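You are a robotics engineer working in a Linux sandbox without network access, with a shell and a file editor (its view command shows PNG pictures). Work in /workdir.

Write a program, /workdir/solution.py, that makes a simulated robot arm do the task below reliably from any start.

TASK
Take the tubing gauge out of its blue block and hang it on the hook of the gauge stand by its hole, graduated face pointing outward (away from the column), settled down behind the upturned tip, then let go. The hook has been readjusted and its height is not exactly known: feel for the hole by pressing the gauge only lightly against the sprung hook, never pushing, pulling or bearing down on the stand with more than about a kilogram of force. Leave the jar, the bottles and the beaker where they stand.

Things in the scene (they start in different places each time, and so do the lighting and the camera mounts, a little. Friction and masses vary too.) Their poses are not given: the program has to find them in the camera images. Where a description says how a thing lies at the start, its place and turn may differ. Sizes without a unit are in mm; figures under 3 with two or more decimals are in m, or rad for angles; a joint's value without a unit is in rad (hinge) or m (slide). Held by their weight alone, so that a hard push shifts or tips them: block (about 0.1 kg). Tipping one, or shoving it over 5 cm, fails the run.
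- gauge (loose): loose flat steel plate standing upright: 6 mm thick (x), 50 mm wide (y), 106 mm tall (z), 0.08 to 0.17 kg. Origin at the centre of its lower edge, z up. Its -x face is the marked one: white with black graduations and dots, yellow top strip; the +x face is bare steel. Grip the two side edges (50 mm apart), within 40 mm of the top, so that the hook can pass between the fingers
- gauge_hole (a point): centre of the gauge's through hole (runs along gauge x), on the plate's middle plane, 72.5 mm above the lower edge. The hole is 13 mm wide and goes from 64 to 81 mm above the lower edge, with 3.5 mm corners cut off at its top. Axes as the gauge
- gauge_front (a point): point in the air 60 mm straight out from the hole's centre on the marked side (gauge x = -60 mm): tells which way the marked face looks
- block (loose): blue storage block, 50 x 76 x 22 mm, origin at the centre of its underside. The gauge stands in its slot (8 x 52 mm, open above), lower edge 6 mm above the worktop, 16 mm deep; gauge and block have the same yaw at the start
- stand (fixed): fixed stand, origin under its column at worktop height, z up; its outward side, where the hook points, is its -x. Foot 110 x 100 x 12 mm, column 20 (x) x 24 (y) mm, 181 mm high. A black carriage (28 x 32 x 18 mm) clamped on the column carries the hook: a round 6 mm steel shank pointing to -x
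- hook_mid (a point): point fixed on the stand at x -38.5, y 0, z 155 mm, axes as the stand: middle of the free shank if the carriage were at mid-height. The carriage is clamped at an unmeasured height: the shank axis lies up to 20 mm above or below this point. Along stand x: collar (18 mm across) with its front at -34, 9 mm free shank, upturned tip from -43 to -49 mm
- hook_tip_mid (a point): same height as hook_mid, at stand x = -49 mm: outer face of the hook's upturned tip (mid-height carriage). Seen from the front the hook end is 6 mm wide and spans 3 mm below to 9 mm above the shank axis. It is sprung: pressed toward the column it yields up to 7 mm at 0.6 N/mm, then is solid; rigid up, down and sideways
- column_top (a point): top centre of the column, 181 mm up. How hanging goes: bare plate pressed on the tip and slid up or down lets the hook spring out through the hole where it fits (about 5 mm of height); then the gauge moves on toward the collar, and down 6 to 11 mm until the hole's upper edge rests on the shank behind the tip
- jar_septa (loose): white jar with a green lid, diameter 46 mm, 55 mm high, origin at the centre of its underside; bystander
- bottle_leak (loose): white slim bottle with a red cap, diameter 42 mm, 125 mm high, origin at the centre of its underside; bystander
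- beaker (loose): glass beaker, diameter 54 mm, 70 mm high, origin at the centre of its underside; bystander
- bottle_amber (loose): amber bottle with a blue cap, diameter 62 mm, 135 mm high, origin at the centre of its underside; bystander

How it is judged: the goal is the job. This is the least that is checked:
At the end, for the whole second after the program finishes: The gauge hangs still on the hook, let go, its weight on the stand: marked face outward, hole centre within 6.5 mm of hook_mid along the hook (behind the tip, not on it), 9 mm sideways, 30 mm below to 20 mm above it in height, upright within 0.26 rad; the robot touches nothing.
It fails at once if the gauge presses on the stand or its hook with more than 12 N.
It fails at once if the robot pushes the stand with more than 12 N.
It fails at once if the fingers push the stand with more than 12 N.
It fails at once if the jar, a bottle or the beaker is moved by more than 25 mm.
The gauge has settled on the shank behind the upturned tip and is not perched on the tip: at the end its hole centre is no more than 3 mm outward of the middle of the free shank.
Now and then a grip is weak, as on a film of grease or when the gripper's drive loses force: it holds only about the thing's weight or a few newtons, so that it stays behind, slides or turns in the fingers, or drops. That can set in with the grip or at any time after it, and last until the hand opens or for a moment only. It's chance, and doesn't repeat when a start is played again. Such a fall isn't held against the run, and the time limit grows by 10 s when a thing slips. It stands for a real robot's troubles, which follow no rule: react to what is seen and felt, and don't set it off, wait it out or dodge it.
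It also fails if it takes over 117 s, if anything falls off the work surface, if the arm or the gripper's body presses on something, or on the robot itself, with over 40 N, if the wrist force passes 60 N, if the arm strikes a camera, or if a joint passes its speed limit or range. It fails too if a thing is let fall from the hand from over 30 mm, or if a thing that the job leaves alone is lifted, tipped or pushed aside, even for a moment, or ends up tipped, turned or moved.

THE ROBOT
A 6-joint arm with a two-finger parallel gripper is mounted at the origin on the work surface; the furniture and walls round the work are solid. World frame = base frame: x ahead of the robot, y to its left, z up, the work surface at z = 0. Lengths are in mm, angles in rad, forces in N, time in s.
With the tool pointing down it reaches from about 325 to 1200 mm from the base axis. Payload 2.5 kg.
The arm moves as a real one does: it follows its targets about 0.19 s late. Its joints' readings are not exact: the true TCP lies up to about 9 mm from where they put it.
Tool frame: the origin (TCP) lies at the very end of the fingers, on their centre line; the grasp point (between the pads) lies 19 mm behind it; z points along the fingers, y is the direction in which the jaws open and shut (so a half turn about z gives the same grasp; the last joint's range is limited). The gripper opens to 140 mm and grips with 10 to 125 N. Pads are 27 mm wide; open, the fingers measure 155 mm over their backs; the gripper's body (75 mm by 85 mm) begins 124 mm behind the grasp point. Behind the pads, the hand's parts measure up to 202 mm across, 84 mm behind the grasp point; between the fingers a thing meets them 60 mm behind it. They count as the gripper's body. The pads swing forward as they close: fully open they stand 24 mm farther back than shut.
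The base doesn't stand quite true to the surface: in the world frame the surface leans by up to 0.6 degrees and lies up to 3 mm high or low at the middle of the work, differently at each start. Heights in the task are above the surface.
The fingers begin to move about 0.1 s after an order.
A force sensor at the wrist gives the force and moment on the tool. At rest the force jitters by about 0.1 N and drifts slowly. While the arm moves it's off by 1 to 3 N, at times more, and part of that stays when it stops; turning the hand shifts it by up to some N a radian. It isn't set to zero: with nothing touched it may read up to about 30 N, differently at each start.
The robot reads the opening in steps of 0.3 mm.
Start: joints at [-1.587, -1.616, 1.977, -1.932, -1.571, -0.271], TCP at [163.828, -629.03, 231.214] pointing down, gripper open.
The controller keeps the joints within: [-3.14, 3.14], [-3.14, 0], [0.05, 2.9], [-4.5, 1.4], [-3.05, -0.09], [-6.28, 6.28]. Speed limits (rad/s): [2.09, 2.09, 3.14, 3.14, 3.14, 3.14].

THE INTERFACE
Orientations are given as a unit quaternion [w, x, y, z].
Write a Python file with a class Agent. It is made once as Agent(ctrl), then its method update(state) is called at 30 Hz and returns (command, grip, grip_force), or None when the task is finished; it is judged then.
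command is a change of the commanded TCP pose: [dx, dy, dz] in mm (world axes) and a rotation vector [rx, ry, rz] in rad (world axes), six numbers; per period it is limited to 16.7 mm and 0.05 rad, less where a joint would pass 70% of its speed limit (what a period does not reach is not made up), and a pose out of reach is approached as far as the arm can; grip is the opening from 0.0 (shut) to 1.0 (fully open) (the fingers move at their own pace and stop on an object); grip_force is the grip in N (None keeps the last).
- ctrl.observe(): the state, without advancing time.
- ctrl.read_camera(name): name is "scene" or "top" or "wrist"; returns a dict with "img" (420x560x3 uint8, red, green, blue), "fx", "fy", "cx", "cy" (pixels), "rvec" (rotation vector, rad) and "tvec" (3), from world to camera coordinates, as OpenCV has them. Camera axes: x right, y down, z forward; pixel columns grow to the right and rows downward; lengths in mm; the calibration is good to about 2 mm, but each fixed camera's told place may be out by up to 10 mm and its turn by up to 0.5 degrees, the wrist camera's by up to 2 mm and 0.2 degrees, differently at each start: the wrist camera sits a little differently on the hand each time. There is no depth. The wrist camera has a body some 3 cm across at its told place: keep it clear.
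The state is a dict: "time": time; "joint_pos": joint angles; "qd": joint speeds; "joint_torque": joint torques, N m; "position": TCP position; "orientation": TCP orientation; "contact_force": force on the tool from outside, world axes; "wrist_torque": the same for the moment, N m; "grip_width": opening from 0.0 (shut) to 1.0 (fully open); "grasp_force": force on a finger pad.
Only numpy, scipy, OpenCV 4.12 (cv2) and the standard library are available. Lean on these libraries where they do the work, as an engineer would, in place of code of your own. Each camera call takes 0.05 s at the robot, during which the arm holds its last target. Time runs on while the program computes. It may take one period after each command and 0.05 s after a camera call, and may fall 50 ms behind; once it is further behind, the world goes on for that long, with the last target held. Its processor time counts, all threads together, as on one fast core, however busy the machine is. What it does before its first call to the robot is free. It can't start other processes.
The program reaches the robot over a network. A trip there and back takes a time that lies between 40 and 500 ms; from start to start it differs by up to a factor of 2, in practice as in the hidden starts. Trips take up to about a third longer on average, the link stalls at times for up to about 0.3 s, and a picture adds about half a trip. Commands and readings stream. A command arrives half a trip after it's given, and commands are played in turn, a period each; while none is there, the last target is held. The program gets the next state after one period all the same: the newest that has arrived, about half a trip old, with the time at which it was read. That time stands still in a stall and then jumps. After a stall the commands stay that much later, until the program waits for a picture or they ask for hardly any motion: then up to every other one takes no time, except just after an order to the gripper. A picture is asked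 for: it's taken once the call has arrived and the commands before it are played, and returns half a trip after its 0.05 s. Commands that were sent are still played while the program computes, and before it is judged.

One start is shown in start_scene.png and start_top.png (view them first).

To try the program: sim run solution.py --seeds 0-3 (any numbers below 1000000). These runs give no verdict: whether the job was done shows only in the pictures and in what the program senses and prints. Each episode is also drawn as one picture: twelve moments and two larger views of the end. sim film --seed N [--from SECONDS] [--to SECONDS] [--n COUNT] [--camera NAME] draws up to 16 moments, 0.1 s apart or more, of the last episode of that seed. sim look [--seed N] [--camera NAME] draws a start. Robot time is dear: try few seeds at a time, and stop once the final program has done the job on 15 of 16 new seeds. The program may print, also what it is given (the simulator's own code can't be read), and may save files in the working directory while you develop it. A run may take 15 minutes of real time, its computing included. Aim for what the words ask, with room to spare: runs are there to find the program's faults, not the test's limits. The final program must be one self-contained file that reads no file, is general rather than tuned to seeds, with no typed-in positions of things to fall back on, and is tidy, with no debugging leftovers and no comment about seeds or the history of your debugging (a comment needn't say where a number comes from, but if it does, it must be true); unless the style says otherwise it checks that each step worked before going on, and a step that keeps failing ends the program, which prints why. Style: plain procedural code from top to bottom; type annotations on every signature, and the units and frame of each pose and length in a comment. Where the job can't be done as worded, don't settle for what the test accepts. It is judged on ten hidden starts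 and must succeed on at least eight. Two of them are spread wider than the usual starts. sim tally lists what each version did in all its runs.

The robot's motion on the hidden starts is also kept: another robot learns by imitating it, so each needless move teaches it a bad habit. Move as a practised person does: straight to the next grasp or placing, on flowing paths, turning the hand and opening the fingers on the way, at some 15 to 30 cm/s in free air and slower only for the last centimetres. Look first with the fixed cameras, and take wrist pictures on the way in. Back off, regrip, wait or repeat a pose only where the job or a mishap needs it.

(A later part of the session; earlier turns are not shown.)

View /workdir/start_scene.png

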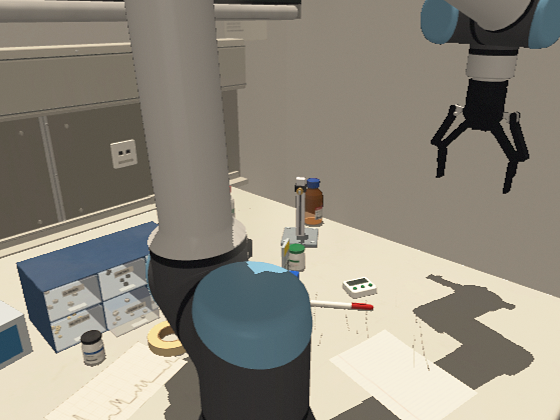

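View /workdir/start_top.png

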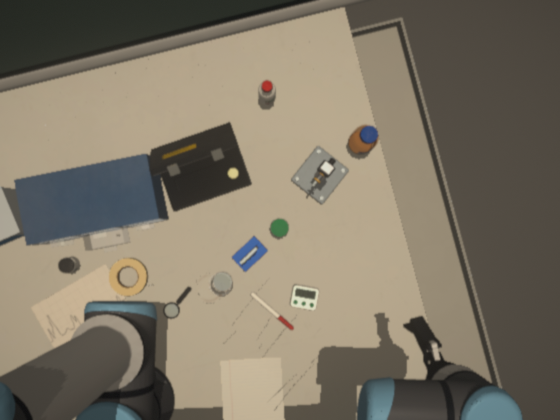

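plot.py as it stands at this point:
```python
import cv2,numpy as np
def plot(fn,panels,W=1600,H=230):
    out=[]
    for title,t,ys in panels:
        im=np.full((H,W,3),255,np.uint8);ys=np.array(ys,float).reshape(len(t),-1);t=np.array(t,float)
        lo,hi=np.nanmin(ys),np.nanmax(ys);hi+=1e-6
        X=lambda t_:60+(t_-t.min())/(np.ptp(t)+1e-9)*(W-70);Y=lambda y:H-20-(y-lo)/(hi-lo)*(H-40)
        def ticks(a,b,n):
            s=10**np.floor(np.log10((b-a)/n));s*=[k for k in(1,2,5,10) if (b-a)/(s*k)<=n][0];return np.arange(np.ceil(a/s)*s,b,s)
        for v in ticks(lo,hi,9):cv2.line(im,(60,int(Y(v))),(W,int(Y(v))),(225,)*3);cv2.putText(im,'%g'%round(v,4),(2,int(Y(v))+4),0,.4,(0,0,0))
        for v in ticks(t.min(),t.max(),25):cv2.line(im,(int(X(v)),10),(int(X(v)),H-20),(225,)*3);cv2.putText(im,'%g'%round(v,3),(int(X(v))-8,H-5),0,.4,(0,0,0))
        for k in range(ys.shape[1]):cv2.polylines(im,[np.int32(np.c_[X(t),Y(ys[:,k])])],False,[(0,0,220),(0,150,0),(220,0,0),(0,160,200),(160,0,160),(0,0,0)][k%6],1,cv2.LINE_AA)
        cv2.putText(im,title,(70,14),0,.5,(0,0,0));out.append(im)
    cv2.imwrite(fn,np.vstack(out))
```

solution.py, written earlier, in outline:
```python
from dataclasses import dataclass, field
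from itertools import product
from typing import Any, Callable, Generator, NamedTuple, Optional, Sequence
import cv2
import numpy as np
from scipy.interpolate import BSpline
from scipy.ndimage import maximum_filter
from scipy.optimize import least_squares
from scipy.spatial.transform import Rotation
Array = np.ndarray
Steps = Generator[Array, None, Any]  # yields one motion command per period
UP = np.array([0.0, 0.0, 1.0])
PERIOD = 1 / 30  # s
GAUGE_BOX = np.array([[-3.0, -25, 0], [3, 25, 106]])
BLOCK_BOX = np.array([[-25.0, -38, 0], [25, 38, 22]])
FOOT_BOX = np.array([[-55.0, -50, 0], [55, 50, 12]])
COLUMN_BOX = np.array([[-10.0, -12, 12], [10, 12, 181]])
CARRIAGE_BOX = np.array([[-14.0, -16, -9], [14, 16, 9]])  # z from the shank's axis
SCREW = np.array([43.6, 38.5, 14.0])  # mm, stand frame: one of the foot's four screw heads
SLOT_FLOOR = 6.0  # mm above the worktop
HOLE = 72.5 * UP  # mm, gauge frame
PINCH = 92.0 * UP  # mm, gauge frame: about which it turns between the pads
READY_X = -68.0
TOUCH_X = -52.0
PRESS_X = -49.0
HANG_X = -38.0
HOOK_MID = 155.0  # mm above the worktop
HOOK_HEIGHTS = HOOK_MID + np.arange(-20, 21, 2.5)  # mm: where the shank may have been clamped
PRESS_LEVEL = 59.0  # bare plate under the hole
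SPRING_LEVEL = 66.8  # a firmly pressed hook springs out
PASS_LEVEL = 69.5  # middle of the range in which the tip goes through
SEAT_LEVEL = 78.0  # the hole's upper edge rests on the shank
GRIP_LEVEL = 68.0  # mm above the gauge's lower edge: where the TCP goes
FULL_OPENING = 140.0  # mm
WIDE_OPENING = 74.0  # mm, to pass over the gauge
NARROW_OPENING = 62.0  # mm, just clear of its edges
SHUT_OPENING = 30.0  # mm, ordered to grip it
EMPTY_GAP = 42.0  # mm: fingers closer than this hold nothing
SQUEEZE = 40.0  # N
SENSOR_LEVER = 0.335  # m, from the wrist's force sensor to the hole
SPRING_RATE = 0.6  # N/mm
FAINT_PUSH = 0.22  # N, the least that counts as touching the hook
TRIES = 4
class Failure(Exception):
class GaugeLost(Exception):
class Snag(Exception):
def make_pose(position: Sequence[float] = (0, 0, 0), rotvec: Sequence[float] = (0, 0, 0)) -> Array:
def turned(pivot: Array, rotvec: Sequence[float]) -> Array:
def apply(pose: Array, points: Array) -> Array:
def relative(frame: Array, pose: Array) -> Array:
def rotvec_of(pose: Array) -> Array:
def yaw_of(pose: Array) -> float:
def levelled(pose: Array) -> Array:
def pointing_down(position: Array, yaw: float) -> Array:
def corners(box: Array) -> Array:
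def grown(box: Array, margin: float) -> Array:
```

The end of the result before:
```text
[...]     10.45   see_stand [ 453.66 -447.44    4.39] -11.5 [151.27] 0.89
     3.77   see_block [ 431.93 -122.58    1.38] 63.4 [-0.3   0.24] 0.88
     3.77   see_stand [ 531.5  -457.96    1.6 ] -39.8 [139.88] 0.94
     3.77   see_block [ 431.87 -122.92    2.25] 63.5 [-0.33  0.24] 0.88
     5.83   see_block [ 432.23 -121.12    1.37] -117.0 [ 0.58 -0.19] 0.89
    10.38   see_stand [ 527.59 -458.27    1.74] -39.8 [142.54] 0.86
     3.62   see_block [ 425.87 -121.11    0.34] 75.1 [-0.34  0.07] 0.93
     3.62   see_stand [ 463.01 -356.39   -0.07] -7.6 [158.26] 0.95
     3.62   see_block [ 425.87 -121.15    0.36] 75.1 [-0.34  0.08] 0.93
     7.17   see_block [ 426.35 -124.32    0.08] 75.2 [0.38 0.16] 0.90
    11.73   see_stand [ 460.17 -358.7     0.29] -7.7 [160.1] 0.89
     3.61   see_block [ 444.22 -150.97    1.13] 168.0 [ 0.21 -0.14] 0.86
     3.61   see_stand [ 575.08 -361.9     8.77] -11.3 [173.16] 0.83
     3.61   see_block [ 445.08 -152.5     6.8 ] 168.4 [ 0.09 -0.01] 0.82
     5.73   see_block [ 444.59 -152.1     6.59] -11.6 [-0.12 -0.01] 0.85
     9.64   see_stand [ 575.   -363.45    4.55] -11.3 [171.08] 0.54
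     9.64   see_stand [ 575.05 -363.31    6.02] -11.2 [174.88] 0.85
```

```bash
cd /workdir; cat > off6.py <<'E'
from solution import *
import pickle
from plot import plot
pan=[]
for s in [14,15,16,17,18,19,20,21,25,45,49,52,61,68]:
    D=pickle.load(open(f'd/s{s}.pkl','rb'));H=D['frames'][0][0];L=D['log']
    fill=lambda box:np.array(list(product(*(np.linspace(*e,int(np.ptp(e)/4)+2) for e in box.T))))
    h=H[2,3];tall=apply(H,np.vstack([fill(np.array([[-49,-3,-3],[-34,3,9]])),fill(np.array([[-34,-16,-9],[30,16,9]])),fill(np.array([[-10,-12,-h],[10,12,186-h]]))]))
    mh=mg=1e9
    for st,T,op in L:
        tool=make_pose(st['position'],Rotation.from_quat(st['orientation'],scalar_first=True).as_rotvec());loc=apply(np.linalg.inv(tool),tall);w=st['grip_width']*140
        p=apply(np.linalg.inv(H),st['position'])
        if np.hypot(p[0]+68,p[1])<8 and abs(p[2])<20: break
        mh=min(mh,*(distances(b,loc).min() for b in pad_boxes(w)+[np.array([[-20,-60-w*.3,-150],[20,60+w*.3,-50]]),np.array([[-45,-45,-330],[45,45,-135]]),np.array([[60,-40,-245],[100,0,-205]])]))
        if w<52: mg=min(mg,distances(np.array([[-3,-25,-38],[3,25,68]]),loc).min())
    print(s,'hand %.0f gauge %.0f'%(mh,mg),'q6',np.round([min(l[0]['joint_pos'][5] for l in L),max(l[0]['joint_pos'][5] for l in L)],1))
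    if s in(15,21,49,61):
        t=np.array([l[0]['time'] for l in L]);P=np.array([l[0]['position'] for l in L]);t,i=np.unique(t,return_index=True);P=P[i]
        pan.append((f'{s} speed, z',t[1:],np.c_[np.linalg.norm(np.diff(P,axis=0),axis=1)/np.diff(t),P[1:,2]]))
plot('p.png',pan)
E
python3 off6.py
```

View /workdir/p.png

```text
14 hand 24 gauge 34 q6 [-1.5  0.7]
15 hand 61 gauge 70 q6 [-0.3  0.6]
16 hand 40 gauge 45 q6 [-1.9  0.1]
17 hand 27 gauge 31 q6 [-1.   0.8]
18 hand 8 gauge 0 q6 [-1.1  0.9]
19 hand 33 gauge 37 q6 [-0.8  0.1]
20 hand 18 gauge 25 q6 [-0.3  5.6]
21 hand 25 gauge 37 q6 [-0.9  0.8]
25 hand 32 gauge 42 q6 [-1.9  0.8]
45 hand 15 gauge 25 q6 [-1.1  0. ]
49 hand 23 gauge 31 q6 [-2.4 -0.3]
52 hand 35 gauge 44 q6 [-0.3  1.4]
61 hand 12 gauge 23 q6 [-0.3  5.4]
68 hand 22 gauge 32 q6 [-0.7  0.2]
```

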